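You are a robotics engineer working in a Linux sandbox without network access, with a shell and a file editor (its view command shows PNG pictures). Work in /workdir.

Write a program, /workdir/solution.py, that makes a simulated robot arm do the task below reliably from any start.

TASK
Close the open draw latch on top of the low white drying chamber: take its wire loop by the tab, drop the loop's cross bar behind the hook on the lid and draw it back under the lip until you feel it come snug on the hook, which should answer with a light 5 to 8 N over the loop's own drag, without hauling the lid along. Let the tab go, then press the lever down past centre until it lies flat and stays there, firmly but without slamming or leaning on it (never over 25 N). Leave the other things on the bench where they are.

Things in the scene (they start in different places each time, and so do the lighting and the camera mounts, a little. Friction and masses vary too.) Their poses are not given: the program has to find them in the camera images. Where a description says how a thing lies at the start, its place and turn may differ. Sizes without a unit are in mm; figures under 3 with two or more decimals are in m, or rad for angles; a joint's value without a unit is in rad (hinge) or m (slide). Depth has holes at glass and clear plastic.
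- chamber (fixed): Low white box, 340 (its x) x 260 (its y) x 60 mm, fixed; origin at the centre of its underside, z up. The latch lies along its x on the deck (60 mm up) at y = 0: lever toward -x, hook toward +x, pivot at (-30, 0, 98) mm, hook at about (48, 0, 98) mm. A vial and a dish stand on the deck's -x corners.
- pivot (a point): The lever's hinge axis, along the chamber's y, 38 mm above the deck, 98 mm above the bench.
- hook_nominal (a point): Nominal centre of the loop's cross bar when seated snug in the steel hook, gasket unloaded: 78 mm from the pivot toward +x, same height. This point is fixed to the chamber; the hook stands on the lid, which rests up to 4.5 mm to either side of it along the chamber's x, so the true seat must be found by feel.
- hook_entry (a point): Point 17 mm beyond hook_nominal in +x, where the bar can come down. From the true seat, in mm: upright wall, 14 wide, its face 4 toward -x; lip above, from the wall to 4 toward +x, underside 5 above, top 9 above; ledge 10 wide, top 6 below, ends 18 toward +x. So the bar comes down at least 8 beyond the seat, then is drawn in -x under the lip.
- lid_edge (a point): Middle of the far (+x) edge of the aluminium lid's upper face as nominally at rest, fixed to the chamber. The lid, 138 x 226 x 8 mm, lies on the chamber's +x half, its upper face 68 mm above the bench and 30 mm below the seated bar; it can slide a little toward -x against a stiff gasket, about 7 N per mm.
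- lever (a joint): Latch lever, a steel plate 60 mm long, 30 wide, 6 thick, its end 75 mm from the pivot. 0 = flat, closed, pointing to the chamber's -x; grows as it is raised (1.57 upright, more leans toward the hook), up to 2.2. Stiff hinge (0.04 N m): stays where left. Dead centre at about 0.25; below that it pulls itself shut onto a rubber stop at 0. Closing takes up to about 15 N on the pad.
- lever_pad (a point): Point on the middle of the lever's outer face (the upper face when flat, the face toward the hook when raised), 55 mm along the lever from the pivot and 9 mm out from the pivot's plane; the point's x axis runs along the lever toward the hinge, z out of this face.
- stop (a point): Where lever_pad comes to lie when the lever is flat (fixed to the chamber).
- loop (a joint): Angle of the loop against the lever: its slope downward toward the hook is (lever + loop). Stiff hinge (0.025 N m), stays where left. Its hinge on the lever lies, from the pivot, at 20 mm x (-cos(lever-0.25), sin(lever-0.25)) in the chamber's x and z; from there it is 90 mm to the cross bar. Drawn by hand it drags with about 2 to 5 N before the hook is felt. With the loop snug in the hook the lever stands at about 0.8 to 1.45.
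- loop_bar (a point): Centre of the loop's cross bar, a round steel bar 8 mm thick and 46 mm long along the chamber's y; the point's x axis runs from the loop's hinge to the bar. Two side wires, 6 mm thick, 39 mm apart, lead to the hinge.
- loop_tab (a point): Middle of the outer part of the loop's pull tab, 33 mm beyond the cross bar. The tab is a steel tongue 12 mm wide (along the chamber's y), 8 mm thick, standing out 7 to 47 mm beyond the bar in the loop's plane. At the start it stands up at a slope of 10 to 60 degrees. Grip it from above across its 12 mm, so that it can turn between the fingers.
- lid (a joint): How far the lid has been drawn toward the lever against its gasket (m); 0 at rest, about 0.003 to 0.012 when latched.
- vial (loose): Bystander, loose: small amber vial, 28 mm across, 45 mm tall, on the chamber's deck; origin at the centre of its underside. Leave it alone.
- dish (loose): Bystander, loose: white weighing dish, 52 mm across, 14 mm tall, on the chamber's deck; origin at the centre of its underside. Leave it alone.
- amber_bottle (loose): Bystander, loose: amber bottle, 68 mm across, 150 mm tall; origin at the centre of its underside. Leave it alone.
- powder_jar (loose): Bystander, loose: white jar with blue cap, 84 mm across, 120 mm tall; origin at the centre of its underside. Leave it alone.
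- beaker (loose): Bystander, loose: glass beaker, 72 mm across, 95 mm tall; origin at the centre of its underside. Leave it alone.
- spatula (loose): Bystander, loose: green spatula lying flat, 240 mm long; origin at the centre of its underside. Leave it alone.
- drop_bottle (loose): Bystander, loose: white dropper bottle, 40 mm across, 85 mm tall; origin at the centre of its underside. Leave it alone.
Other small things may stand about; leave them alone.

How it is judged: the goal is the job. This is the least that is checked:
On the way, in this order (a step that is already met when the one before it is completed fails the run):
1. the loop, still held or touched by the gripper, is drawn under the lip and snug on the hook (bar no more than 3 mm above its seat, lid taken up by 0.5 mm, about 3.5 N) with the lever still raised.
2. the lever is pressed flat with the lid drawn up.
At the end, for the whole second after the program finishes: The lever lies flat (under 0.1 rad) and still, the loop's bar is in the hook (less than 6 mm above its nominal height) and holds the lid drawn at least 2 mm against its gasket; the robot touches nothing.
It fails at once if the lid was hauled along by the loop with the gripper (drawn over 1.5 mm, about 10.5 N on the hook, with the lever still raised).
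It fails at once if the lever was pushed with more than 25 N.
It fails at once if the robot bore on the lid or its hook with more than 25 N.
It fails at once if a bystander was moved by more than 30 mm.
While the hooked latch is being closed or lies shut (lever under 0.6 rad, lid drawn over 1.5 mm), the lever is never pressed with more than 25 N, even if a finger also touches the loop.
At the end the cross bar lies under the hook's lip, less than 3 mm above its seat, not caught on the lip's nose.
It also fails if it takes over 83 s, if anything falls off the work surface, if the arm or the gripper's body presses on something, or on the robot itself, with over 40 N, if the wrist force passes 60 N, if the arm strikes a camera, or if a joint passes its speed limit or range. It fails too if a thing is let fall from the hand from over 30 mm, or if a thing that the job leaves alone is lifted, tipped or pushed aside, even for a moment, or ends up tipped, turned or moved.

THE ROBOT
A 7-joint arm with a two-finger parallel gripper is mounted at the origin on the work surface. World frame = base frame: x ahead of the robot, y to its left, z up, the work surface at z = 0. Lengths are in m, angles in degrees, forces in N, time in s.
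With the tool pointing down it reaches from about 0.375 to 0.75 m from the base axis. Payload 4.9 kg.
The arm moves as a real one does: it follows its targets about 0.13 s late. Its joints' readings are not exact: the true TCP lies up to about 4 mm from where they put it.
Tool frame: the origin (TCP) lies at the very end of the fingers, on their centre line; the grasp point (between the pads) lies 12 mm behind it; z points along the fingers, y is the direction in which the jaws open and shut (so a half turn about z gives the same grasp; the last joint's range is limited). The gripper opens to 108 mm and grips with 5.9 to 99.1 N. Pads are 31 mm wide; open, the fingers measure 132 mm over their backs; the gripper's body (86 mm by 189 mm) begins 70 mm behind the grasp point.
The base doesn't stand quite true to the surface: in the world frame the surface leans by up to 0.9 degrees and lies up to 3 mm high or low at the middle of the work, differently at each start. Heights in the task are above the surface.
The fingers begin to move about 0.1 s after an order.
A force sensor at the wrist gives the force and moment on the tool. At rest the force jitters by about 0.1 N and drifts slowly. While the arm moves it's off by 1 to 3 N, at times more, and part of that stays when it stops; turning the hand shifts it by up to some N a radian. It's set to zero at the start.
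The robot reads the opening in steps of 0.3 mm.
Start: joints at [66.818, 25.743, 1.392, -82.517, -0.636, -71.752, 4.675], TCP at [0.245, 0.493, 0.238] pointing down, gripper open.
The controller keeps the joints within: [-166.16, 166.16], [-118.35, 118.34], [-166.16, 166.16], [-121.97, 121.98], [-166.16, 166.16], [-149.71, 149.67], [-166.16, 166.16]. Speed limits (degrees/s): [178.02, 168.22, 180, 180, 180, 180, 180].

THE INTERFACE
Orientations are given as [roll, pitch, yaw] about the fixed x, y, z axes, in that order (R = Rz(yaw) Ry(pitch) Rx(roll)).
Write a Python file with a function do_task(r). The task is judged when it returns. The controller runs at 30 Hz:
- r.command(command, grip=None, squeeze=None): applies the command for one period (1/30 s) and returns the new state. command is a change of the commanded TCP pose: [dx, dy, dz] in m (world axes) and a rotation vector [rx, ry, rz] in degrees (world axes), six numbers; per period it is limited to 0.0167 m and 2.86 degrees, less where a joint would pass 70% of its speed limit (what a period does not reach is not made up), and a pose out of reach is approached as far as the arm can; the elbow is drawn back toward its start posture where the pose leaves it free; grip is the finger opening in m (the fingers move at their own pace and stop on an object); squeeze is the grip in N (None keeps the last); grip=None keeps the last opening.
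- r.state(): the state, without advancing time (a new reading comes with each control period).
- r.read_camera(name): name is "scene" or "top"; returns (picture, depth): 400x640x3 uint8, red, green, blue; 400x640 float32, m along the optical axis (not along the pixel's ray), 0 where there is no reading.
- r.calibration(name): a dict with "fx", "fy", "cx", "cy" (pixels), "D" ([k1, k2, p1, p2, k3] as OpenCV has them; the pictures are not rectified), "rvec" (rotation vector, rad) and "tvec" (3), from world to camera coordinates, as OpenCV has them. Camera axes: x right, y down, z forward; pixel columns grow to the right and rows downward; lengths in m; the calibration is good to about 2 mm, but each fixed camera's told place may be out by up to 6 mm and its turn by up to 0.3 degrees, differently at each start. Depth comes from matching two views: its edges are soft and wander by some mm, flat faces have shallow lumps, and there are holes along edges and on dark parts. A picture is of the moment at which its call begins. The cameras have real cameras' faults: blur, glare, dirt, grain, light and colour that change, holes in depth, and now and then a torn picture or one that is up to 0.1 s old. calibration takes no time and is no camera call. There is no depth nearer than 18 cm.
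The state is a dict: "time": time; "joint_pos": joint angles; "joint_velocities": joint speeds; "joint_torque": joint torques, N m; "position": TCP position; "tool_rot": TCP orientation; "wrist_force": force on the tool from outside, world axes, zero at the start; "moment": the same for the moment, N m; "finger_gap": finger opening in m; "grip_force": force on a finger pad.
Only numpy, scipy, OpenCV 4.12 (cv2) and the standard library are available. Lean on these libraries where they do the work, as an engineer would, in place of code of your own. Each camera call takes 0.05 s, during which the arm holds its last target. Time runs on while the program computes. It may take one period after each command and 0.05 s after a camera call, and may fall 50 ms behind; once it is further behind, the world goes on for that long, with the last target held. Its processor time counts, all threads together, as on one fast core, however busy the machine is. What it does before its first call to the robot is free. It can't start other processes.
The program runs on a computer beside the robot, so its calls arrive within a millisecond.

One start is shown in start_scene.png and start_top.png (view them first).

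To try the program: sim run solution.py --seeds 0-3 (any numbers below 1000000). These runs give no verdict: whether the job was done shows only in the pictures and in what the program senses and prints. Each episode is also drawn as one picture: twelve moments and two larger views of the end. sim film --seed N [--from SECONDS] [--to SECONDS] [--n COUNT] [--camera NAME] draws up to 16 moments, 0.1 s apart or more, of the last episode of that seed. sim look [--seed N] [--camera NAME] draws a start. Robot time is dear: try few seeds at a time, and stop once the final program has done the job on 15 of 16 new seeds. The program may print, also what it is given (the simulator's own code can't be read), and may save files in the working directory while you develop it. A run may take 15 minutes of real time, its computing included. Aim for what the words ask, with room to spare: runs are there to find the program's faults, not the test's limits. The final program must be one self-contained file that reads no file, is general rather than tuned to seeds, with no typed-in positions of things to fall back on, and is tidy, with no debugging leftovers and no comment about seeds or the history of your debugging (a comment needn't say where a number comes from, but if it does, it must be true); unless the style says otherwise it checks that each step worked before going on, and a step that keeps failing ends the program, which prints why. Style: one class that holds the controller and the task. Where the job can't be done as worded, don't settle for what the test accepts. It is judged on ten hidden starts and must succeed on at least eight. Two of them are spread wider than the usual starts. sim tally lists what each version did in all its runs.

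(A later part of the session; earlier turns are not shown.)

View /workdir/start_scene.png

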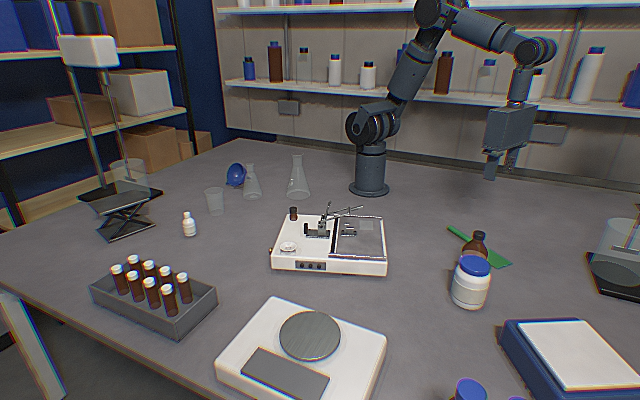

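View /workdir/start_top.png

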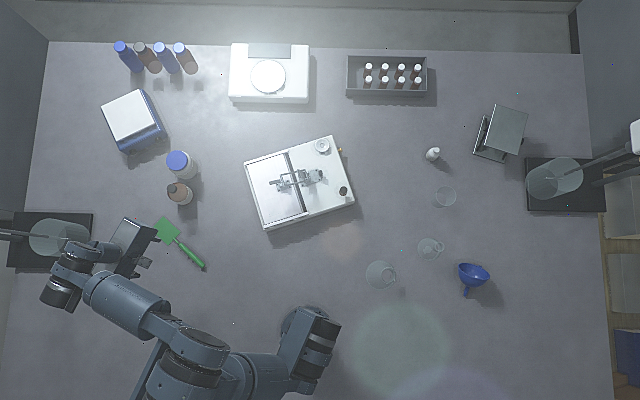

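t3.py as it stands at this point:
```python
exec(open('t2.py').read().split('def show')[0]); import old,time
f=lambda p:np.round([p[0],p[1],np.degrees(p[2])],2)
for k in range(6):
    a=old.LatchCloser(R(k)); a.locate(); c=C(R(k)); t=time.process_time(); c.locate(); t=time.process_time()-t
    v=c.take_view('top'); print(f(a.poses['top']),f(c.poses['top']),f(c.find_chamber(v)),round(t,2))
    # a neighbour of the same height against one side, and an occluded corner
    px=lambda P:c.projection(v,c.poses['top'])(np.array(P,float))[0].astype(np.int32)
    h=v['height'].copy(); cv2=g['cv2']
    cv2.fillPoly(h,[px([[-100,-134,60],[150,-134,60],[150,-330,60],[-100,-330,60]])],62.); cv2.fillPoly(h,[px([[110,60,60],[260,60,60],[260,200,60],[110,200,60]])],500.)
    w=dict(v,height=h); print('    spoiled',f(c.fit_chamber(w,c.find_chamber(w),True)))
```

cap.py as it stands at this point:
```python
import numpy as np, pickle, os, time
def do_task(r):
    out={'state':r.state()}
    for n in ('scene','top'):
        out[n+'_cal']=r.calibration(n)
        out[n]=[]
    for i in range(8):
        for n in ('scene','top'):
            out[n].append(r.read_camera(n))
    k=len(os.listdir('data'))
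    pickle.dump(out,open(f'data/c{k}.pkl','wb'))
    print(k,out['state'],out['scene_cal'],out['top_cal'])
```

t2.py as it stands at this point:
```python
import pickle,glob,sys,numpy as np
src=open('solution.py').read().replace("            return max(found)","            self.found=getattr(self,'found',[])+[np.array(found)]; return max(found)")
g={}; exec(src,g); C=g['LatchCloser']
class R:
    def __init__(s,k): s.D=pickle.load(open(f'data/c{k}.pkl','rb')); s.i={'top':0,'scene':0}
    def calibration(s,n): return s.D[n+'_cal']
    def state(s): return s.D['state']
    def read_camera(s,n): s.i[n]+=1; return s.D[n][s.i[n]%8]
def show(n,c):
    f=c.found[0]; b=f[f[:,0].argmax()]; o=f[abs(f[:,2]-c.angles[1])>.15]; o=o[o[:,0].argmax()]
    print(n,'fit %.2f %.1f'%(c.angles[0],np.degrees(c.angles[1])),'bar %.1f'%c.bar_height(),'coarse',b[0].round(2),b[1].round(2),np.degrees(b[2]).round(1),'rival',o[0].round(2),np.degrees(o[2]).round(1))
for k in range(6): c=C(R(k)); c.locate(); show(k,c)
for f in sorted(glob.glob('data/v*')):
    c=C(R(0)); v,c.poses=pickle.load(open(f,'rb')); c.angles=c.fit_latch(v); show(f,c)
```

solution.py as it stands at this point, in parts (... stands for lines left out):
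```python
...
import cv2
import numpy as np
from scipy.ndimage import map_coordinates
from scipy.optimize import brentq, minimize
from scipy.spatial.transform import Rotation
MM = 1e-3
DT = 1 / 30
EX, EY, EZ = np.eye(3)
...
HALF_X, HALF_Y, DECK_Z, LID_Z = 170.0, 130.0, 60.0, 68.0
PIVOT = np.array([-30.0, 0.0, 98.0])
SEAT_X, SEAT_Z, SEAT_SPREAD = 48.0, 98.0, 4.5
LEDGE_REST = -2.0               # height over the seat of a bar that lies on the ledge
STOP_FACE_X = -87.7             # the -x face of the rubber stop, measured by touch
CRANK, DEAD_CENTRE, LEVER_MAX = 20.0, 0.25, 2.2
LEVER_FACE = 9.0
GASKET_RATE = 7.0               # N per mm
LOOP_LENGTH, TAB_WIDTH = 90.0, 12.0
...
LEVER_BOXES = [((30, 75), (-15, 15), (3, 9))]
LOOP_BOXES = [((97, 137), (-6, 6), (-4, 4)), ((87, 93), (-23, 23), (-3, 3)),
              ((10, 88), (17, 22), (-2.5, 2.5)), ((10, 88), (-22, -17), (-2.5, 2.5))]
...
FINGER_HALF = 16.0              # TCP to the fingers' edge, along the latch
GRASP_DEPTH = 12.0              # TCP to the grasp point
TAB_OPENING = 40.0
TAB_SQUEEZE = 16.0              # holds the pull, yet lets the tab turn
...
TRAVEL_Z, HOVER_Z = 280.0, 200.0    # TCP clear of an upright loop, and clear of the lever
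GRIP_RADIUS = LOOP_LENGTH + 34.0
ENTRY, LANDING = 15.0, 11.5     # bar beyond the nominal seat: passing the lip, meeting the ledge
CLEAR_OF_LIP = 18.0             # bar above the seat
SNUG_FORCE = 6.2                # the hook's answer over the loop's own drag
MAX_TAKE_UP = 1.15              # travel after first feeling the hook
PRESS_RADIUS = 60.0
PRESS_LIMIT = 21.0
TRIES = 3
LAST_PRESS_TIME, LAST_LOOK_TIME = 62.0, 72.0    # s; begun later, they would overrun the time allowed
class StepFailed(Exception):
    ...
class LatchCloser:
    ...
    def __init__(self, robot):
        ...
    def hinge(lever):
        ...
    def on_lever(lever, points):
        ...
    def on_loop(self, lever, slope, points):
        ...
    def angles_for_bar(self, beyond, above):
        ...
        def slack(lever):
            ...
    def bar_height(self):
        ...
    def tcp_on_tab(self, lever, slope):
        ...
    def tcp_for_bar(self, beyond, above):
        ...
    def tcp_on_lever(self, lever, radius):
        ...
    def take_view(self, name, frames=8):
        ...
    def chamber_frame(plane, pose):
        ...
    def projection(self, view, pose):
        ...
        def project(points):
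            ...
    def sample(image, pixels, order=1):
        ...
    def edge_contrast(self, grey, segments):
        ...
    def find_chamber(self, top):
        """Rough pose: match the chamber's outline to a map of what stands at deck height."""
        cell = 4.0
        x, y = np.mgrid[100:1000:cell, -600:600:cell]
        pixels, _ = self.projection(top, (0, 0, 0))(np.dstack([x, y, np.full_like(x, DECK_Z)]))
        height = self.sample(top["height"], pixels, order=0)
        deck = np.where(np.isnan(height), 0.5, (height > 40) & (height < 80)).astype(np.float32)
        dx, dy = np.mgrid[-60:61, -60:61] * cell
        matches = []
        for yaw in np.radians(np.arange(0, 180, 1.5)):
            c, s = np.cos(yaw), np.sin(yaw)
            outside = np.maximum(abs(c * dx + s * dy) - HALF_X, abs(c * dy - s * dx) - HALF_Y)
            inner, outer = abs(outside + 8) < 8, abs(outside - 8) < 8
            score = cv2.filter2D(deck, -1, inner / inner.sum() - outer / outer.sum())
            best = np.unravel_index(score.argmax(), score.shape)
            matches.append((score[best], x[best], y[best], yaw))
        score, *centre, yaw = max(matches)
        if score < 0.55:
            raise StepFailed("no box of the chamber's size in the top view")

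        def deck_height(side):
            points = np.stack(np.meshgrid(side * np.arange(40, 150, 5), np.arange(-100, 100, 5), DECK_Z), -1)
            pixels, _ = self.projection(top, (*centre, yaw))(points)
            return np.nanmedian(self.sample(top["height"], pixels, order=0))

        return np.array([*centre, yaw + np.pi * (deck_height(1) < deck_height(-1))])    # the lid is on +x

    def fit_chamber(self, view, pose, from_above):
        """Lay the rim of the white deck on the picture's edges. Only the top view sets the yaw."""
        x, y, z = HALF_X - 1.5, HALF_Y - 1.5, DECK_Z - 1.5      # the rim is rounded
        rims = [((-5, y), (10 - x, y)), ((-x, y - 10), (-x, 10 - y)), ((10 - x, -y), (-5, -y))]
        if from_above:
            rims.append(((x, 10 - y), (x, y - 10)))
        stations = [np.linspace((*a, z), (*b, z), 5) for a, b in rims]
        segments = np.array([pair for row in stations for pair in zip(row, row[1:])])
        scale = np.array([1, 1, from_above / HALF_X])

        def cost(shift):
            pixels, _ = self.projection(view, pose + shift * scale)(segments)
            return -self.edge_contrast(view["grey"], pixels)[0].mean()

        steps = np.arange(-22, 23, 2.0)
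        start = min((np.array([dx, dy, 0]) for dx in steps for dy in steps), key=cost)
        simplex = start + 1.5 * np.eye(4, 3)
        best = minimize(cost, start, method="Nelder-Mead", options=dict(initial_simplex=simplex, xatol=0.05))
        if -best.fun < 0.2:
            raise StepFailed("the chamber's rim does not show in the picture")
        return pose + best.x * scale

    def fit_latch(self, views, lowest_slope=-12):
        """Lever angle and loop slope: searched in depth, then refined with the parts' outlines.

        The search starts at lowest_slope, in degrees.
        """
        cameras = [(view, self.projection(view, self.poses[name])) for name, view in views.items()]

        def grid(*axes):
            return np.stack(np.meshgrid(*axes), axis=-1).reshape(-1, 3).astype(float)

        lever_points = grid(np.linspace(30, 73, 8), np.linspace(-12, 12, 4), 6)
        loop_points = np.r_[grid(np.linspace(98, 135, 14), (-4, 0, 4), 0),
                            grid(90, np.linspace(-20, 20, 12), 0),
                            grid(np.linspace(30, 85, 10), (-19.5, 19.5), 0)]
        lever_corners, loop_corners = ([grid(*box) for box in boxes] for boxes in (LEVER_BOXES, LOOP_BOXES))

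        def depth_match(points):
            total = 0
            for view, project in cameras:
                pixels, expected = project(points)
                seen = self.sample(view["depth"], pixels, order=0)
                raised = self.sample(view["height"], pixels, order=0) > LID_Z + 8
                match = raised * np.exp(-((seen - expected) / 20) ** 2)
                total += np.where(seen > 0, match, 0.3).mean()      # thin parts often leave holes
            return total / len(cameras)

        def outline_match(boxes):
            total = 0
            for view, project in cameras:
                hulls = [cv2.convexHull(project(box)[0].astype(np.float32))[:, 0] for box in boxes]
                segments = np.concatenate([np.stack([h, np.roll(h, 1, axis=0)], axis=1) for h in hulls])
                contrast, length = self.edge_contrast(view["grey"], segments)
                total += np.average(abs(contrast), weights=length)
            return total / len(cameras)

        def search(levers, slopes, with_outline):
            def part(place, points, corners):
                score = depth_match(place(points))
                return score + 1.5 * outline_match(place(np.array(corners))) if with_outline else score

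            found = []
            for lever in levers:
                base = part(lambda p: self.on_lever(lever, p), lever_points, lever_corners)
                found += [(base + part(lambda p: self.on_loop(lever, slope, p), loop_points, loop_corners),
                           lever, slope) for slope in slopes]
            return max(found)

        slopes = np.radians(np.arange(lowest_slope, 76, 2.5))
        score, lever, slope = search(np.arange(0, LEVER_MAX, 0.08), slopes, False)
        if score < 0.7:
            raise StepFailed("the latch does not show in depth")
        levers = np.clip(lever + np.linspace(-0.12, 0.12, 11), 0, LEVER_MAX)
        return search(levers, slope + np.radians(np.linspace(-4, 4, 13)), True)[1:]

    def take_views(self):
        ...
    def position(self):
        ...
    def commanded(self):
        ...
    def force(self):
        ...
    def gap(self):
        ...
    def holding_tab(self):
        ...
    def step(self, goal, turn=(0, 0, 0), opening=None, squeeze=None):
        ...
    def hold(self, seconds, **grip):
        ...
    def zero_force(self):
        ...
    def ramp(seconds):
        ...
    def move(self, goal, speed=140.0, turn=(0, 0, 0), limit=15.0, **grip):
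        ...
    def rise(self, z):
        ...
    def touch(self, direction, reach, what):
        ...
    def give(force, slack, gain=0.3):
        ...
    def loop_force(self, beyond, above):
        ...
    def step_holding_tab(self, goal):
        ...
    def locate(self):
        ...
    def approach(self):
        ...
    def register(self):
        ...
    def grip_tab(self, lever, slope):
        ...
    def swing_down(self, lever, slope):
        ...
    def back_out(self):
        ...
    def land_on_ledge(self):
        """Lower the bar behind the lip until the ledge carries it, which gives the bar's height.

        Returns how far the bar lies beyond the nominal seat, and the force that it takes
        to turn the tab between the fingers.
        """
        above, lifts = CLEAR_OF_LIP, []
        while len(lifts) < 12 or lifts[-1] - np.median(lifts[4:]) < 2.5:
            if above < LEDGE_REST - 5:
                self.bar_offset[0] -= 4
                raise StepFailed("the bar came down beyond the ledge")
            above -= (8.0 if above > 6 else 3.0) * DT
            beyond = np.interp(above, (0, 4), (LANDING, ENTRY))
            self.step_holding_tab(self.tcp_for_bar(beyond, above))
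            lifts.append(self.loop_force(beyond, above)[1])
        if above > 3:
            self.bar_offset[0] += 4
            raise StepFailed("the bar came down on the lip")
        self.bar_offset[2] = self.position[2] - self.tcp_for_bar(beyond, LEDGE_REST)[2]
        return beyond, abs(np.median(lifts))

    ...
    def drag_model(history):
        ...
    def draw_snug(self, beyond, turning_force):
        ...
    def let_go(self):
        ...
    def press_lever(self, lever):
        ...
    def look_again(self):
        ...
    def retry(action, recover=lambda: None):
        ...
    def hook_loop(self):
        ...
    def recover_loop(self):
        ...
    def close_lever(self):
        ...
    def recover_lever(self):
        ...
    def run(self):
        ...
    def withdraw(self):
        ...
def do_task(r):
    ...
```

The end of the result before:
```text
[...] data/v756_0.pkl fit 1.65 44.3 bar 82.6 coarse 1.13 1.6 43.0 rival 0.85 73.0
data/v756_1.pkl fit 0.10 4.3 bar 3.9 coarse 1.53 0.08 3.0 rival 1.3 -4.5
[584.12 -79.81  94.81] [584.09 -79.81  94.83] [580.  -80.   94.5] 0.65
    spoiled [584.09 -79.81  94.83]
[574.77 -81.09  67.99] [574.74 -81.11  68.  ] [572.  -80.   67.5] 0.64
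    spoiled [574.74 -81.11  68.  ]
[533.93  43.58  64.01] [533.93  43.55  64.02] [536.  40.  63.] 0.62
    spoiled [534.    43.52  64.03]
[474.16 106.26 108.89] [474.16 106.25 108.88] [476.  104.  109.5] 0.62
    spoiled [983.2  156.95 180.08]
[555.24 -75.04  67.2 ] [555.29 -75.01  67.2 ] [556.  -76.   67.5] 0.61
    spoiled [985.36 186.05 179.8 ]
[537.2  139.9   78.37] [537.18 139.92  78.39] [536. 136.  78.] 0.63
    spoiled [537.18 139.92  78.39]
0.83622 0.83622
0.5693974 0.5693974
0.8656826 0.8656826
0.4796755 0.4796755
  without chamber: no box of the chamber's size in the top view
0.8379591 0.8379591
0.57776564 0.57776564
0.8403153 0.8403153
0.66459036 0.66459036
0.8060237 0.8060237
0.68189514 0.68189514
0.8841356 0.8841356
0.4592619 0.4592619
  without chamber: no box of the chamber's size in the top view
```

```bash
cd /workdir; python3 - <<'E'
s=open('solution.py').read()
def rep(a,b):
    global s
    assert s.count(a)==1,a
    s=s.replace(a,b)
rep("            score = cv2.filter2D(deck, -1, inner / inner.sum() - outer / outer.sum())\n","            score = in_reach * cv2.filter2D(deck, -1, inner / inner.sum() - outer / outer.sum())\n")
rep("        matches = []\n","        in_reach, matches = np.hypot(x, y) < REACH, []\n")
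rep("score < 0.55","score < 0.45")
rep("# Hand.\n","# Arm and hand.\nREACH = 780.0                   # from the base axis, with a margin\n")
open('solution.py','w').write(s)
E
python3 t3.py; sim run solution.py --seeds 200-203
```

```text
[584.12 -79.81  94.81] [584.09 -79.81  94.83] [580.  -80.   94.5] 0.62
    spoiled [584.09 -79.81  94.83]
[574.77 -81.09  67.99] [574.74 -81.11  68.  ] [572.  -80.   67.5] 0.62
    spoiled [574.74 -81.11  68.  ]
[533.93  43.58  64.01] [533.93  43.55  64.02] [536.  40.  63.] 0.62
    spoiled [534.    43.52  64.03]
[474.16 106.26 108.89] [474.16 106.25 108.88] [476.  104.  109.5] 0.62
    spoiled [474.16 106.25 108.88]
[555.24 -75.04  67.2 ] [555.29 -75.01  67.2 ] [556.  -76.   67.5] 0.62
    spoiled [555.29 -75.01  67.2 ]
[537.2  139.9   78.37] [537.18 139.92  78.39] [536. 136.  78.] 0.63
    spoiled [537.18 139.92  78.39]
seed 200: ran (56.88 s, 0.78 s of it while the program computed)
  peaks (forces smoothed over 0.04 s; joint_speed as a share of its limit): {'wrist_N': 12.07, 'joint_speed': 0.31}
  printed:
    Loop snug: the hook answers with 6.2 N after 0.84 mm.
    Lever on its stop: pressed with at most 7.3 N.
    Latch closed: the lever is seen flat and the bar in the hook.
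seed 201: ran (55.57 s, 0.77 s of it while the program computed)
  peaks (forces smoothed over 0.04 s; joint_speed as a share of its limit): {'wrist_N': 12.34, 'joint_speed': 0.36}
  printed:
    Loop snug: the hook answers with 6.3 N after 0.91 mm.
    Lever on its stop: pressed with at most 8.6 N.
    Latch closed: the lever is seen flat and the bar in the hook.
seed 202: ran (56.91 s, 0.84 s of it while the program computed)
  peaks (forces smoothed over 0.04 s; joint_speed as a share of its limit): {'wrist_N': 12.99, 'joint_speed': 0.41}
  printed:
    Loop snug: the hook answers with 6.3 N after 0.88 mm.
    Lever on its stop: pressed with at most 6.6 N.
    Latch closed: the lever is seen flat and the bar in the hook.
seed 203: ran (5.64 s, 1.54 s of it while the program computed)
  peaks (forces smoothed over 0.04 s; joint_speed as a share of its limit): {'wrist_N': 0.03, 'joint_speed': 0.0}
  printed:
    Trying again: the chamber's rim does not show in the picture.
    Trying again: the chamber's rim does not show in the picture.
    Stopped: the chamber's rim does not show in the picture.
seed 200 drawn, picture: /workdir/pics/film_32_200.png
seed 201 drawn, picture: /workdir/pics/film_32_201.png
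seed 202 drawn, picture: /workdir/pics/film_32_202.png
seed 203 drawn, picture: /workdir/pics/film_32_203.png
4 run
```

```bash
cd /workdir; sed -i "s/k=len(os.listdir('data'))/k=6/; s/^    print(k.*//" cap.py; sim run cap.py --seeds 203; cat > t4.py <<'E'
exec(open('t2.py').read().split('def show')[0]); import cv2
c=C(R(int(sys.argv[1]))); V=c.take_views(); p=c.find_chamber(V['top']); print(p)
try: p=c.fit_chamber(V['top'],p,True); print('top',p); print(c.fit_chamber(V['scene'],p,False))
except Exception as e: print(e)
o=[]
for n,v in V.items():
    im=cv2.cvtColor(cv2.resize(v['grey'].astype(np.uint8),None,fx=6,fy=6,interpolation=cv2.INTER_CUBIC),cv2.COLOR_GRAY2BGR)
    q=((c.projection(v,p)(np.array([[-170,-130,60],[170,-130,60],[170,130,60],[-170,130,60.]]))[0]+.5)*6).astype(np.int32); cv2.polylines(im,[q],True,(0,0,255)); u,w=q.mean(0).astype(int); o.append(im[w-400:w+400,u-480:u+480])
D=pickle.load(open(f'data/c{sys.argv[1]}.pkl','rb'))
cv2.imwrite('pics/z.png',np.vstack([np.hstack(o),cv2.resize(np.hstack([D[n][0][0][...,::-1] for n in V]),(1920,600))]))
E
python3 t4.py 6
```

View /workdir/pics/z.png

```text
seed 203: ran (2.1 s)
  peaks (forces smoothed over 0.04 s; joint_speed as a share of its limit): {'wrist_N': 0.03, 'joint_speed': 0.0}
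1 run
[600.          72.           1.30899694]
top [601.52586737  70.07612004   1.31870977]
the chamber's rim does not show in the picture
```

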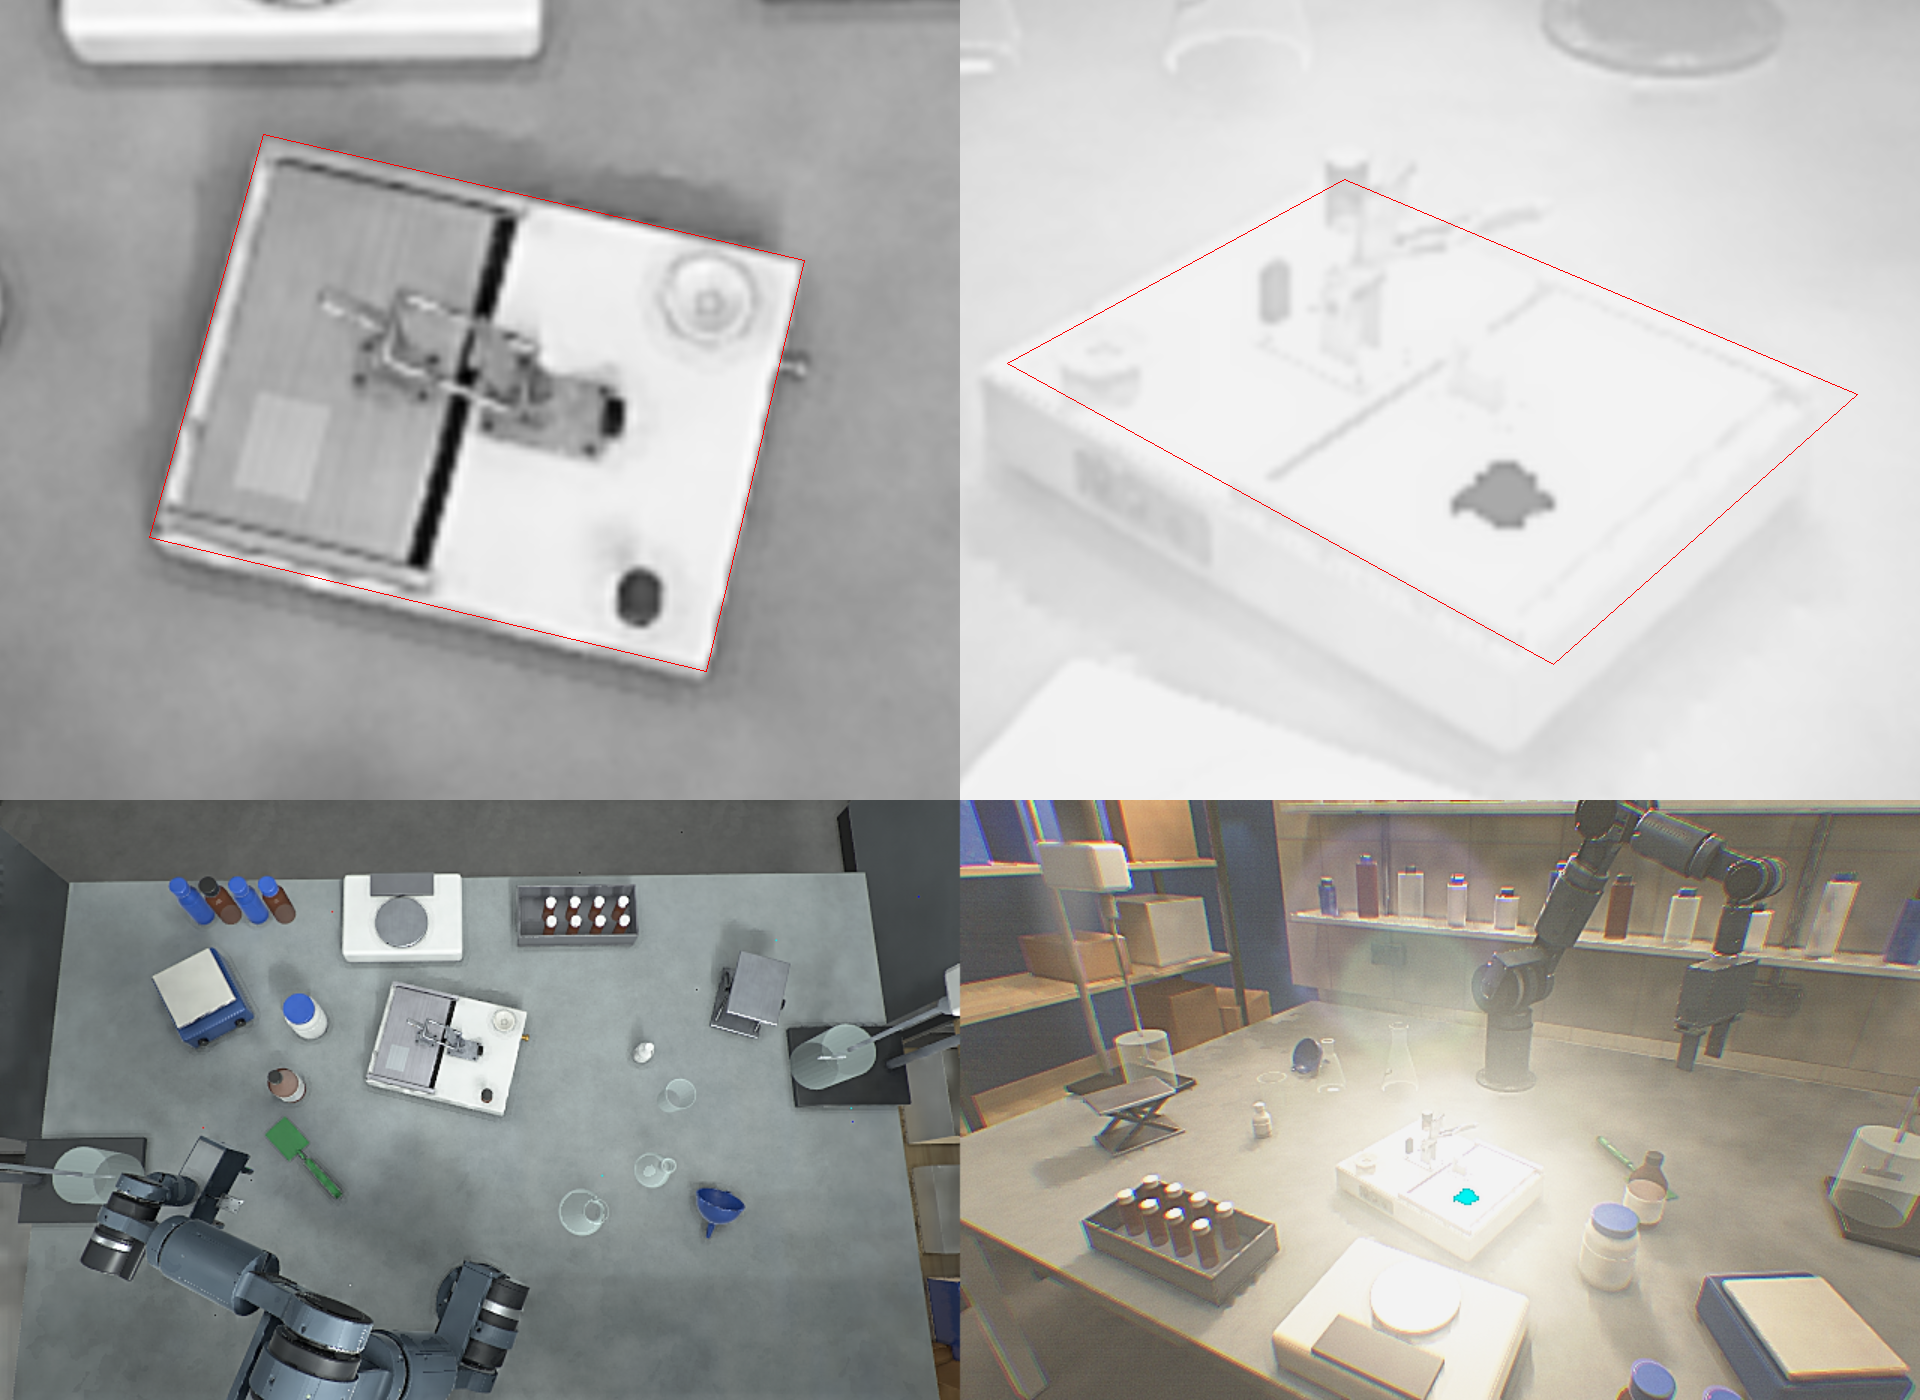

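```bash
cd /workdir; python3 - <<'E'
s=open('solution.py').read()
i=s.index("    def fit_chamber"); j=s.index("    def fit_latch")
s=s[:i]+'''    def fit_chamber(self, view, pose, from_above):
        """Fit the chamber's outline in depth, then to the picture unless glare hides the white rim.

        Only the top view sets the yaw.
        """
        def outline(x, y):
            return np.array([(x, y), (-x, y), (-x, -y), (x, -y), (x, y)])

        # Depth reads half the deck's height halfway up a side that faces the camera, else at its rim.
        axes, origin = self.chamber_frame(view["plane"], pose)
        eye = (-view["t"] @ view["R"] - origin) @ axes
        corners, halfway = outline(HALF_X, HALF_Y), []
        for a, b in zip(corners, corners[1:]):
            z = DECK_Z / 2 if (eye[:2] - a) @ (a + b) > 0 else DECK_Z
            halfway.extend(np.linspace((*a, z), (*b, z), 50)[3:-3])
        halfway, height = np.array(halfway), np.nan_to_num(view["height"], nan=DECK_Z / 2)

        # The rounded white rim, but for the stretches beside the lid's rails.
        corners = outline(HALF_X - 1.5, HALF_Y - 1.5)
        stations = [np.linspace((*a, DECK_Z - 1.5), (*b, DECK_Z - 1.5), 9) for a, b in zip(corners, corners[1:])]
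        rim = np.array([pair for row in stations for pair in zip(row, row[1:])])
        middle_x = rim[:, :, 0].mean(axis=1)
        rim = rim[(middle_x < 0) | (from_above & (middle_x > HALF_X - 5))]

        scale = np.array([1, 1, from_above / HALF_X])

        def depth_cost(shift):
            pixels, _ = self.projection(view, pose + shift * scale)(halfway)
            return np.minimum(abs(self.sample(height, pixels) / (DECK_Z / 2) - 1), 1).mean()

        def picture_cost(shift):
            pixels, _ = self.projection(view, pose + shift * scale)(rim)
            return -self.edge_contrast(view["grey"], pixels)[0].mean()

        def best_near(cost, centre, steps):
            start = min((centre + [dx, dy, 0] for dx in steps for dy in steps), key=cost)
            options = dict(initial_simplex=start + 1.5 * np.eye(4, 3), xatol=0.05)
            return minimize(cost, start, method="Nelder-Mead", options=options)

        rough = best_near(depth_cost, np.zeros(3), np.arange(-27, 28, 3))
        if rough.fun > 0.65:
            raise StepFailed("the chamber's outline does not show in depth")
        fine = best_near(picture_cost, rough.x, np.arange(-4, 5, 2))
        trusted = fine.fun < -0.3 and np.linalg.norm((fine.x - rough.x)[:2]) < 7
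        return pose + (fine if trusted else rough).x * scale

'''+s[j:]
open('solution.py','w').write(s)
E
cat > t5.py <<'E'
src=open('t2.py').read().split('for k in range(6)')[0].replace("g={};","src=src.replace('        trusted =','        print(\"    \",from_above,\"depth\",round(rough.fun,2),\"pic\",round(fine.fun,2),\"rough\",rough.x.round(1),\"diff\",((fine.x-rough.x)*[1,1,from_above]).round(1))\\n        trusted ='); g={};")
exec(src)
for k in range(7): c=C(R(k)); c.locate(); show(k,c)
for f in sorted(glob.glob('data/v*_0.pkl')):
    c=C(R(0)); v,p=pickle.load(open(f,'rb')); c.take_views=lambda:v; c.locate(); show(f,c)
for blind in (['scene'],['top'],['top','scene']):
  print('BLIND',blind); sys.stdout.flush()
  for k in range(7):
    c=C(R(k)); v=c.take_views()
    for n in blind: v[n]['grey']=v[n]['grey']*.05+200
    c.take_views=lambda:v
    import io,contextlib
    with contextlib.redirect_stdout(io.StringIO()): c.locate()
    show(k,c)
E
python3 t5.py
```

```text
     True depth 0.25 pic -0.9 rough [ 4.1 -0.6  0.3] diff [0.  0.9 0.6]
     False depth 0.34 pic -0.77 rough [0.4 5.  0.7] diff [ 2.7 -1.8 -0. ]
0 fit 1.78 24.3 bar 57.1 coarse 1.15 1.76 23.0 rival 0.91 15.5
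     True depth 0.24 pic -0.92 rough [ 1.7 -2.6  2.2] diff [ 0.9  1.7 -0.7]
     False depth 0.37 pic -0.76 rough [-6.5 -0.1  2.2] diff [-2.8 -3.8  0. ]
1 fit 1.73 24.2 bar 56.8 coarse 1.3 1.68 25.5 rival 0.95 15.5
     True depth 0.29 pic -0.85 rough [-0.4  0.8  0.3] diff [-1.2  2.4  2.4]
     False depth 0.35 pic -0.69 rough [5.2 3.  0.9] diff [-4.3 -3.1  0. ]
2 fit 1.81 14.8 bar 43.0 coarse 1.27 1.76 15.5 rival 0.97 5.5
     True depth 0.27 pic -0.92 rough [ 1.8  2.3 -0.4] diff [-3.7 -0.1 -1.2]
     False depth 0.34 pic -0.84 rough [10.7 -9.4  0. ] diff [1.1 2.6 0. ]
3 fit 1.82 18.0 bar 47.8 coarse 1.19 1.84 18.0 rival 0.96 8.0
     True depth 0.35 pic -0.87 rough [-0.8 -1.  -1.7] diff [-0.   2.   0.7]
     False depth 0.35 pic -0.67 rough [6.  0.9 0.2] diff [-5.7 -4.4  0. ]
4 fit 1.74 31.7 bar 67.2 coarse 1.09 1.76 33.0 rival 0.94 23.0
     True depth 0.2 pic -0.9 rough [3.2 1.9 0.6] diff [-2.2  2.   0.8]
     False depth 0.29 pic -0.91 rough [ 5.2 -3.5  1.2] diff [-1.9 -0.7  0. ]
5 fit 1.58 47.3 bar 85.6 coarse 1.11 1.6 48.0 rival 0.71 58.0
     True depth 0.28 pic -0.88 rough [ 2.6 -2.6  0.9] diff [-1.3  0.8  1. ]
     False depth 0.31 pic -0.17 rough [ 10.6 -10.6  -1.8] diff [ 1.5 -4.7  0. ]
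6 fit 1.74 34.8 bar 71.3 coarse 1.2 1.76 35.5 rival 0.94 25.5
     True depth 0.3 pic -0.76 rough [ 1.6 -0.3  3.1] diff [-1.6  2.1  1.1]
     False depth 0.38 pic -0.71 rough [2.9 7.6 0.3] diff [ 1.3 -3.1  0. ]
data/v2833_0.pkl fit 1.55 33.7 bar 69.2 coarse 1.22 1.6 33.0 rival 0.84 73.0
     True depth 0.28 pic -0.89 rough [ 1.5  1.9 -1.4] diff [-2.6 -0.4 -0.3]
     False depth 0.34 pic -0.78 rough [8.2 6.3 0.1] diff [ 0.5 -0.8  0. ]
data/v756_0.pkl fit 1.65 44.3 bar 82.6 coarse 1.14 1.6 43.0 rival 0.85 73.0
BLIND ['scene']
0 fit 1.78 24.2 bar 56.8 coarse 1.24 1.76 25.5 rival 1.0 15.5
1 fit 1.70 26.2 bar 59.6 coarse 1.37 1.68 25.5 rival 1.04 60.5
2 fit 1.78 16.2 bar 45.0 coarse 1.29 1.76 15.5 rival 1.02 5.5
3 fit 1.86 17.3 bar 46.8 coarse 1.26 1.84 18.0 rival 1.01 8.0
4 fit 1.78 32.3 bar 68.1 coarse 1.09 1.76 33.0 rival 0.94 23.0
5 fit 1.58 48.0 bar 86.3 coarse 1.1 1.6 48.0 rival 0.72 58.0
6 fit 1.74 34.8 bar 71.3 coarse 1.2 1.76 35.5 rival 0.94 25.5
BLIND ['top']
0 fit 1.79 24.2 bar 56.8 coarse 1.18 1.84 25.5 rival 0.93 15.5
1 fit 1.73 24.2 bar 56.8 coarse 1.34 1.68 25.5 rival 1.0 15.5
2 fit 1.84 15.5 bar 44.0 coarse 1.38 1.84 15.5 rival 1.12 5.5
3 fit 1.84 17.3 bar 46.8 coarse 1.19 1.84 18.0 rival 1.04 8.0
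4 fit 1.74 31.7 bar 67.2 coarse 1.04 1.84 33.0 rival 0.93 23.0
5 fit 1.60 47.3 bar 85.7 coarse 1.22 1.6 48.0 rival 0.86 38.0
6 fit 1.74 34.8 bar 71.3 coarse 1.2 1.76 35.5 rival 0.99 23.0
BLIND ['top', 'scene']
0 fit 1.78 24.3 bar 57.1 coarse 1.18 1.76 23.0 rival 0.96 15.5
1 fit 1.70 26.2 bar 59.6 coarse 1.35 1.68 25.5 rival 1.04 15.5
2 fit 1.79 16.2 bar 45.1 coarse 1.24 1.84 15.5 rival 1.04 5.5
3 fit 1.86 16.7 bar 45.8 coarse 1.24 1.84 18.0 rival 1.08 8.0
4 fit 1.82 32.3 bar 68.1 coarse 1.04 1.84 33.0 rival 0.93 23.0
5 fit 1.58 48.0 bar 86.3 coarse 1.2 1.6 48.0 rival 0.86 38.0
6 fit 1.74 34.8 bar 71.3 coarse 1.2 1.76 35.5 rival 0.99 23.0
```

```bash
cd /workdir; python3 - <<'E'
s=open('solution.py').read()
s=s.replace("np.arange(-4, 5, 2))","np.arange(-6, 7, 2))").replace("[:2]) < 7\n","[:2]) < 10\n").replace("        if above > 3:\n","        if above > 4:\n")
s=s.replace('''        corners = outline(HALF_X - 1.5, HALF_Y - 1.5)
        stations = [np.linspace((*a, DECK_Z - 1.5), (*b, DECK_Z - 1.5), 9) for a, b in zip(corners, corners[1:])]
''','''        corners, z = outline(HALF_X - 1.5, HALF_Y - 1.5), DECK_Z - 1.5
        stations = [np.linspace((*a, z), (*b, z), 9) for a, b in zip(corners, corners[1:])]
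''').replace("but for the stretches beside the lid's rails.","where the lid and its rails do not confuse it.")
open('solution.py','w').write(s)
E
python3 t5.py | grep -v '^   ' | head -9; sim run solution.py --seeds 203,300,301,302,303
```

```text
0 fit 1.78 24.3 bar 57.1 coarse 1.15 1.76 23.0 rival 0.91 15.5
1 fit 1.73 24.2 bar 56.8 coarse 1.3 1.68 25.5 rival 0.95 15.5
2 fit 1.81 14.8 bar 43.0 coarse 1.27 1.76 15.5 rival 0.97 5.5
3 fit 1.82 18.0 bar 47.8 coarse 1.19 1.84 18.0 rival 0.96 8.0
4 fit 1.78 30.5 bar 65.7 coarse 1.24 1.76 30.5 rival 0.94 73.0
5 fit 1.58 47.3 bar 85.6 coarse 1.11 1.6 48.0 rival 0.71 58.0
6 fit 1.74 34.8 bar 71.3 coarse 1.2 1.76 35.5 rival 0.94 25.5
data/v2833_0.pkl fit 1.55 33.7 bar 69.2 coarse 1.22 1.6 33.0 rival 0.84 73.0
data/v756_0.pkl fit 1.65 44.3 bar 82.6 coarse 1.14 1.6 43.0 rival 0.85 73.0
seed 203: ran (56.38 s, 0.78 s of it while the program computed)
  peaks (forces smoothed over 0.04 s; joint_speed as a share of its limit): {'wrist_N': 12.69, 'joint_speed': 0.31}
  printed:
    Loop snug: the hook answers with 6.2 N after 0.75 mm.
    Lever on its stop: pressed with at most 6.0 N.
    Latch closed: the lever is seen flat and the bar in the hook.
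seed 300: ran (54.56 s, 0.72 s of it while the program computed)
  peaks (forces smoothed over 0.04 s; joint_speed as a share of its limit): {'wrist_N': 12.33, 'joint_speed': 0.33}
  printed:
    Loop snug: the hook answers with 6.2 N after 0.89 mm.
    Lever on its stop: pressed with at most 9.7 N.
    Latch closed: the lever is seen flat and the bar in the hook.
seed 301: ran (56.44 s, 0.78 s of it while the program computed)
  peaks (forces smoothed over 0.04 s; joint_speed as a share of its limit): {'wrist_N': 12.64, 'joint_speed': 0.43}
  printed:
    Loop snug: the hook answers with 6.2 N after 0.93 mm.
    Lever on its stop: pressed with at most 10.6 N.
    Latch closed: the lever is seen flat and the bar in the hook.
seed 302: ran (54.49 s, 0.76 s of it while the program computed)
  peaks (forces smoothed over 0.04 s; joint_speed as a share of its limit): {'wrist_N': 14.32, 'joint_speed': 0.41}
  printed:
    Loop snug: the hook answers with 6.2 N after 0.87 mm.
    Lever on its stop: pressed with at most 5.0 N.
    Latch closed: the lever is seen flat and the bar in the hook.
seed 303: ran (57.13 s, 0.69 s of it while the program computed)
  peaks (forces smoothed over 0.04 s; joint_speed as a share of its limit): {'wrist_N': 11.67, 'joint_speed': 0.33}
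  printed:
    Loop snug: the hook answers with 6.3 N after 0.85 mm.
    Lever on its stop: pressed with at most 9.6 N.
    Latch closed: the lever is seen flat and the bar in the hook.
seed 203 drawn, picture: /workdir/pics/film_38_203.png
seed 300 drawn, picture: /workdir/pics/film_38_300.png
seed 301 drawn, picture: /workdir/pics/film_38_301.png
seed 302 drawn, picture: /workdir/pics/film_38_302.png
seed 303 drawn, picture: /workdir/pics/film_38_303.png
5 run
```

```bash
cd /workdir; sim run solution.py --seeds 304-309 | grep -v printed
```

```text
seed 304: ran (58.43 s, 0.76 s of it while the program computed)
  peaks (forces smoothed over 0.04 s; joint_speed as a share of its limit): {'wrist_N': 14.62, 'joint_speed': 0.38}
    Loop snug: the hook answers with 6.2 N after 0.86 mm.
    Lever on its stop: pressed with at most 4.9 N.
    Latch closed: the lever is seen flat and the bar in the hook.
seed 305: ran (57.32 s, 0.78 s of it while the program computed)
  peaks (forces smoothed over 0.04 s; joint_speed as a share of its limit): {'wrist_N': 15.59, 'joint_speed': 0.41}
    Loop snug: the hook answers with 6.2 N after 0.86 mm.
    Lever on its stop: pressed with at most 4.6 N.
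    Latch closed: the lever is seen flat and the bar in the hook.
seed 306: ran (55.44 s, 0.74 s of it while the program computed)
  peaks (forces smoothed over 0.04 s; joint_speed as a share of its limit): {'wrist_N': 12.34, 'joint_speed': 0.45}
    Loop snug: the hook answers with 6.2 N after 0.93 mm.
    Lever on its stop: pressed with at most 12.1 N.
    Latch closed: the lever is seen flat and the bar in the hook.
seed 307: ran (55.79 s, 0.72 s of it while the program computed)
  peaks (forces smoothed over 0.04 s; joint_speed as a share of its limit): {'wrist_N': 13.62, 'joint_speed': 0.47}
    Loop snug: the hook answers with 6.3 N after 0.84 mm.
    Lever on its stop: pressed with at most 5.6 N.
    Latch closed: the lever is seen flat and the bar in the hook.
seed 308: ran (56.36 s, 0.76 s of it while the program computed)
  peaks (forces smoothed over 0.04 s; joint_speed as a share of its limit): {'wrist_N': 13.2, 'joint_speed': 0.35}
    Loop snug: the hook answers with 6.2 N after 0.84 mm.
    Lever on its stop: pressed with at most 5.4 N.
    Latch closed: the lever is seen flat and the bar in the hook.
seed 309: ran (57.47 s, 0.7 s of it while the program computed)
  peaks (forces smoothed over 0.04 s; joint_speed as a share of its limit): {'wrist_N': 13.11, 'joint_speed': 0.38}
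    Loop snug: the hook answers with 6.2 N after 0.76 mm.
    Lever on its stop: pressed with at most 5.8 N.
    Latch closed: the lever is seen flat and the bar in the hook.
seed 304 drawn, picture: /workdir/pics/film_44_304.png
seed 305 drawn, picture: /workdir/pics/film_44_305.png
seed 306 drawn, picture: /workdir/pics/film_44_306.png
seed 307 drawn, picture: /workdir/pics/film_44_307.png
seed 308 drawn, picture: /workdir/pics/film_44_308.png
seed 309 drawn, picture: /workdir/pics/film_44_309.png
6 run
```

```bash
cd /workdir; sim run solution.py --seeds 310-315 | grep -v printed; sim tally; python3 -c "
import cv2,numpy as np,glob
t=[]
for s in range(300,316):
    im=cv2.imread(glob.glob(f'pics/film_*_{s}.png')[0]); x=cv2.resize(im[865:1005,790:1020],None,fx=2.2,fy=2.2,interpolation=cv2.INTER_CUBIC); cv2.putText(x,str(s),(5,20),0,.7,(0,0,255),2); t.append(x)
cv2.imwrite('pics/z.png',np.vstack([np.hstack(t[i:i+4]) for i in range(0,16,4)]))"
```

View /workdir/pics/z.png

```text
seed 310: ran (58.96 s, 0.79 s of it while the program computed)
  peaks (forces smoothed over 0.04 s; joint_speed as a share of its limit): {'wrist_N': 12.96, 'joint_speed': 0.41}
    Loop snug: the hook answers with 6.3 N after 0.87 mm.
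    Lever on its stop: pressed with at most 5.0 N.
    Latch closed: the lever is seen flat and the bar in the hook.
seed 311: ran (56.23 s, 0.76 s of it while the program computed)
  peaks (forces smoothed over 0.04 s; joint_speed as a share of its limit): {'wrist_N': 14.26, 'joint_speed': 0.45}
    Loop snug: the hook answers with 6.2 N after 0.83 mm.
    Lever on its stop: pressed with at most 5.7 N.
    Latch closed: the lever is seen flat and the bar in the hook.
seed 312: ran (61.64 s, 0.74 s of it while the program computed)
  peaks (forces smoothed over 0.04 s; joint_speed as a share of its limit): {'wrist_N': 12.51, 'joint_speed': 0.3}
    Loop snug: the hook answers with 6.2 N after 0.88 mm.
    Lever on its stop: pressed with at most 7.3 N.
    Latch closed: the lever is seen flat and the bar in the hook.
seed 313: ran (55.32 s, 0.78 s of it while the program computed)
  peaks (forces smoothed over 0.04 s; joint_speed as a share of its limit): {'wrist_N': 12.62, 'joint_speed': 0.38}
    Loop snug: the hook answers with 6.3 N after 0.86 mm.
    Lever on its stop: pressed with at most 8.1 N.
    Latch closed: the lever is seen flat and the bar in the hook.
seed 314: ran (55.61 s, 0.74 s of it while the program computed)
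  peaks (forces smoothed over 0.04 s; joint_speed as a share of its limit): {'wrist_N': 14.42, 'joint_speed': 0.41}
    Loop snug: the hook answers with 6.3 N after 0.84 mm.
    Lever on its stop: pressed with at most 5.3 N.
    Latch closed: the lever is seen flat and the bar in the hook.
seed 315: ran (55.91 s, 0.71 s of it while the program computed)
  peaks (forces smoothed over 0.04 s; joint_speed as a share of its limit): {'wrist_N': 12.1, 'joint_speed': 0.4}
    Loop snug: the hook answers with 6.3 N after 0.94 mm.
    Lever on its stop: pressed with at most 12.1 N.
    Latch closed: the lever is seen flat and the bar in the hook.
seed 310 drawn, picture: /workdir/pics/film_50_310.png
seed 311 drawn, picture: /workdir/pics/film_50_311.png
seed 312 drawn, picture: /workdir/pics/film_50_312.png
seed 313 drawn, picture: /workdir/pics/film_50_313.png
seed 314 drawn, picture: /workdir/pics/film_50_314.png
seed 315 drawn, picture: /workdir/pics/film_50_315.png
6 run
version 1, cap.py: 6 runs, on seeds 0-5; peak wrist force 0 N, highest fall 0 mm, largest shift of a thing to be left alone 0 mm
version 2, probe.py: 1 runs, on seeds 3; peak wrist force 19 N, highest fall 0 mm, largest shift of a thing to be left alone 0 mm
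version 3, dev.py: 1 runs, on seeds 3; peak wrist force 16 N, highest fall 0 mm, largest shift of a thing to be left alone 0 mm
version 4, dev.py: 1 runs, on seeds 3; peak wrist force 16 N, highest fall 0 mm, largest shift of a thing to be left alone 0 mm
version 5, dev.py: 3 runs, on seeds 0,4-5; peak wrist force 14 N, highest fall 0 mm, largest shift of a thing to be left alone 0 mm
version 6, devf.py: 2 runs, on seeds 0,4; peak wrist force 12 N, highest fall 0 mm, largest shift of a thing to be left alone 0 mm
version 7, devf.py: 2 runs, on seeds 0,5; peak wrist force 14 N, highest fall 0 mm, largest shift of a thing to be left alone 0 mm
version 8, solution.py: 10 runs, on seeds 100-109; peak wrist force 14 N, highest fall 0 mm, largest shift of a thing to be left alone 0 mm
version 9, devc.py: 2 runs, on seeds 106-107; peak wrist force 13 N, highest fall 0 mm, largest shift of a thing to be left alone 0 mm
version 10, solution.py: 4 runs, on seeds 200-203; peak wrist force 13 N, highest fall 0 mm, largest shift of a thing to be left alone 0 mm
version 11, cap.py: 1 runs, on seeds 203; peak wrist force 0 N, highest fall 0 mm, largest shift of a thing to be left alone 0 mm
version 12, solution.py as it stands: 17 runs, on seeds 203,300-315; peak wrist force 16 N, highest fall 0 mm, largest shift of a thing to be left alone 0 mm
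```

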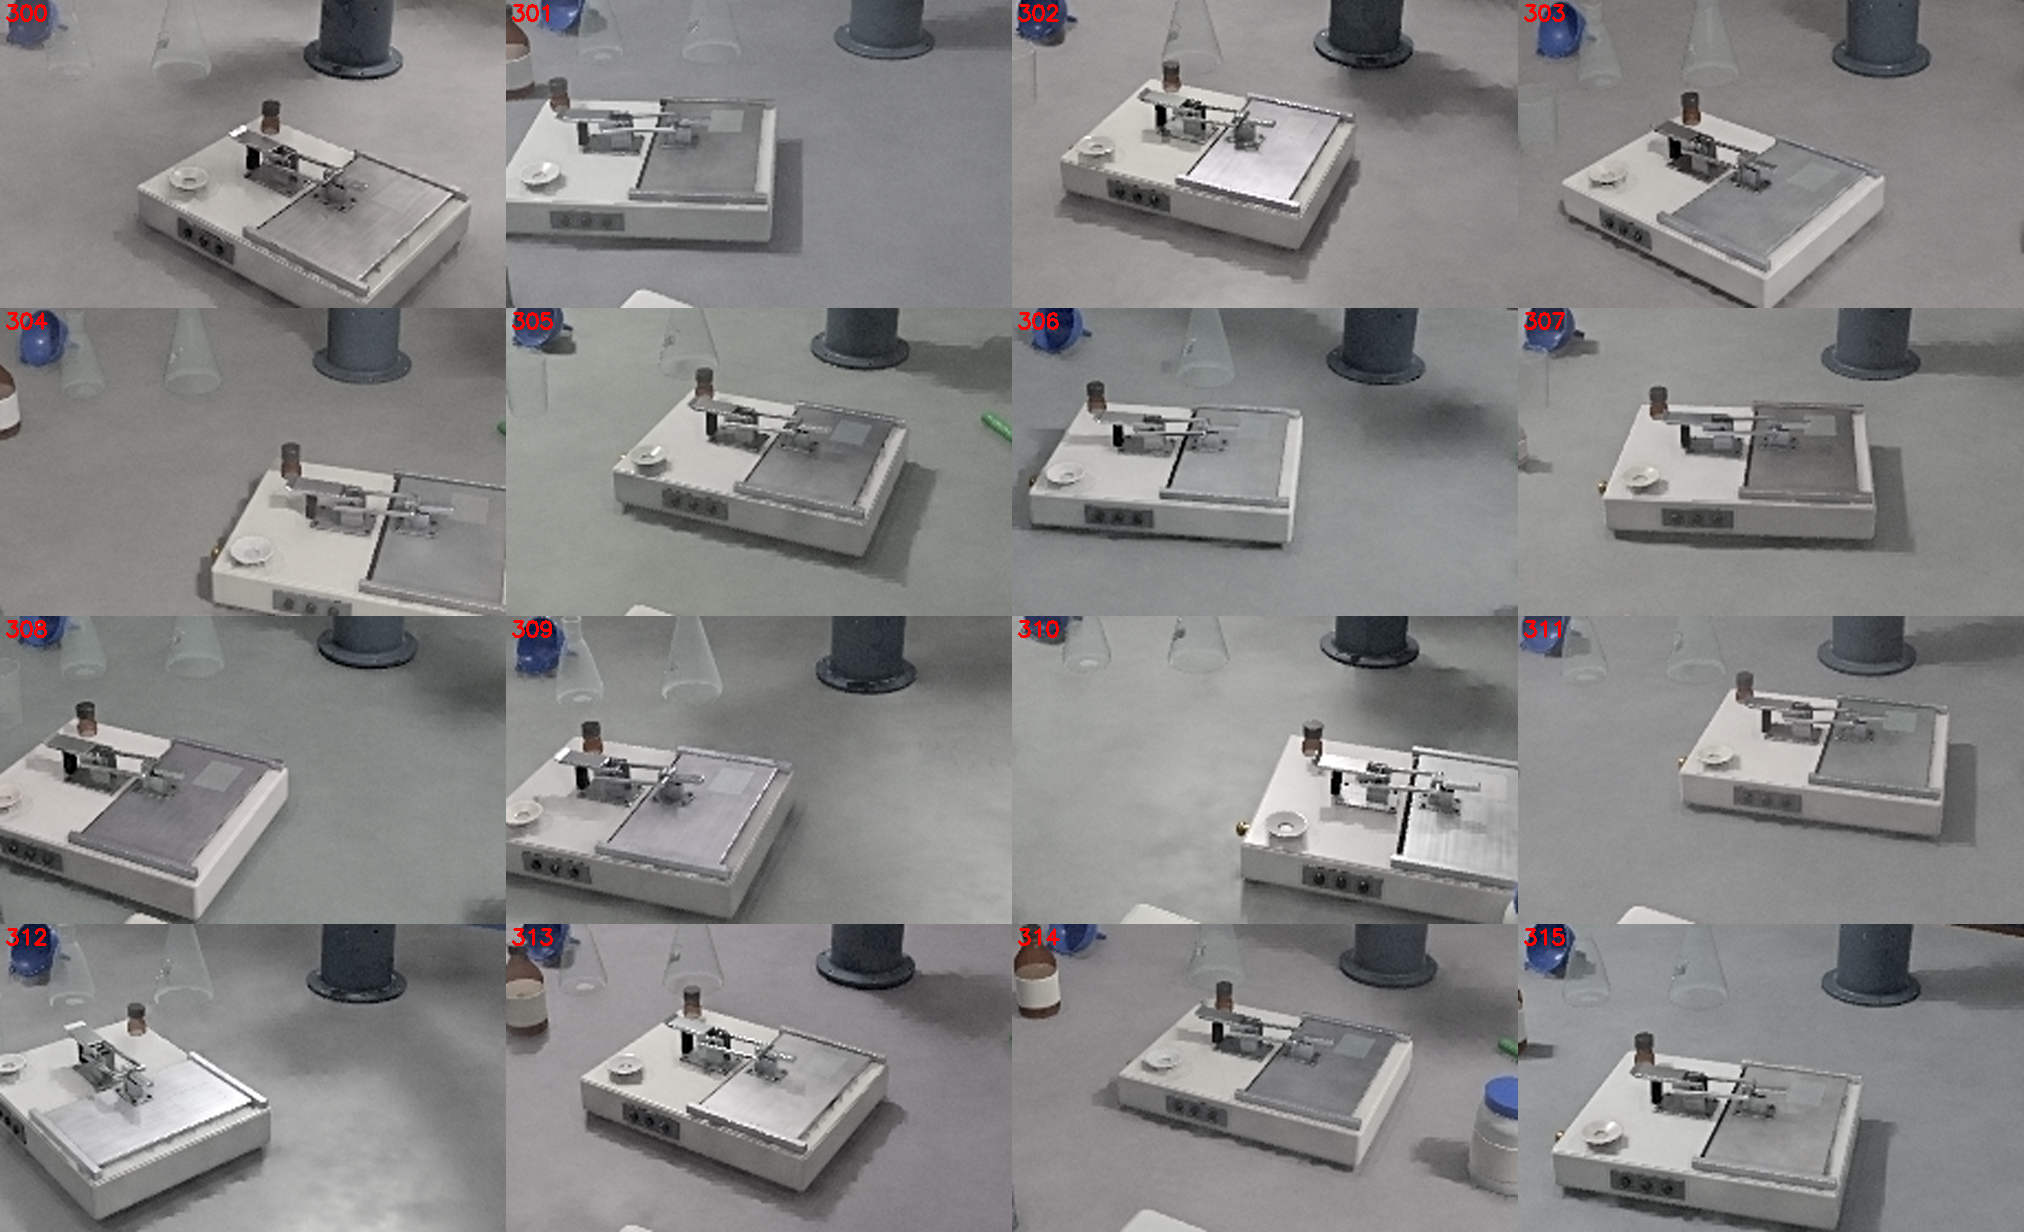

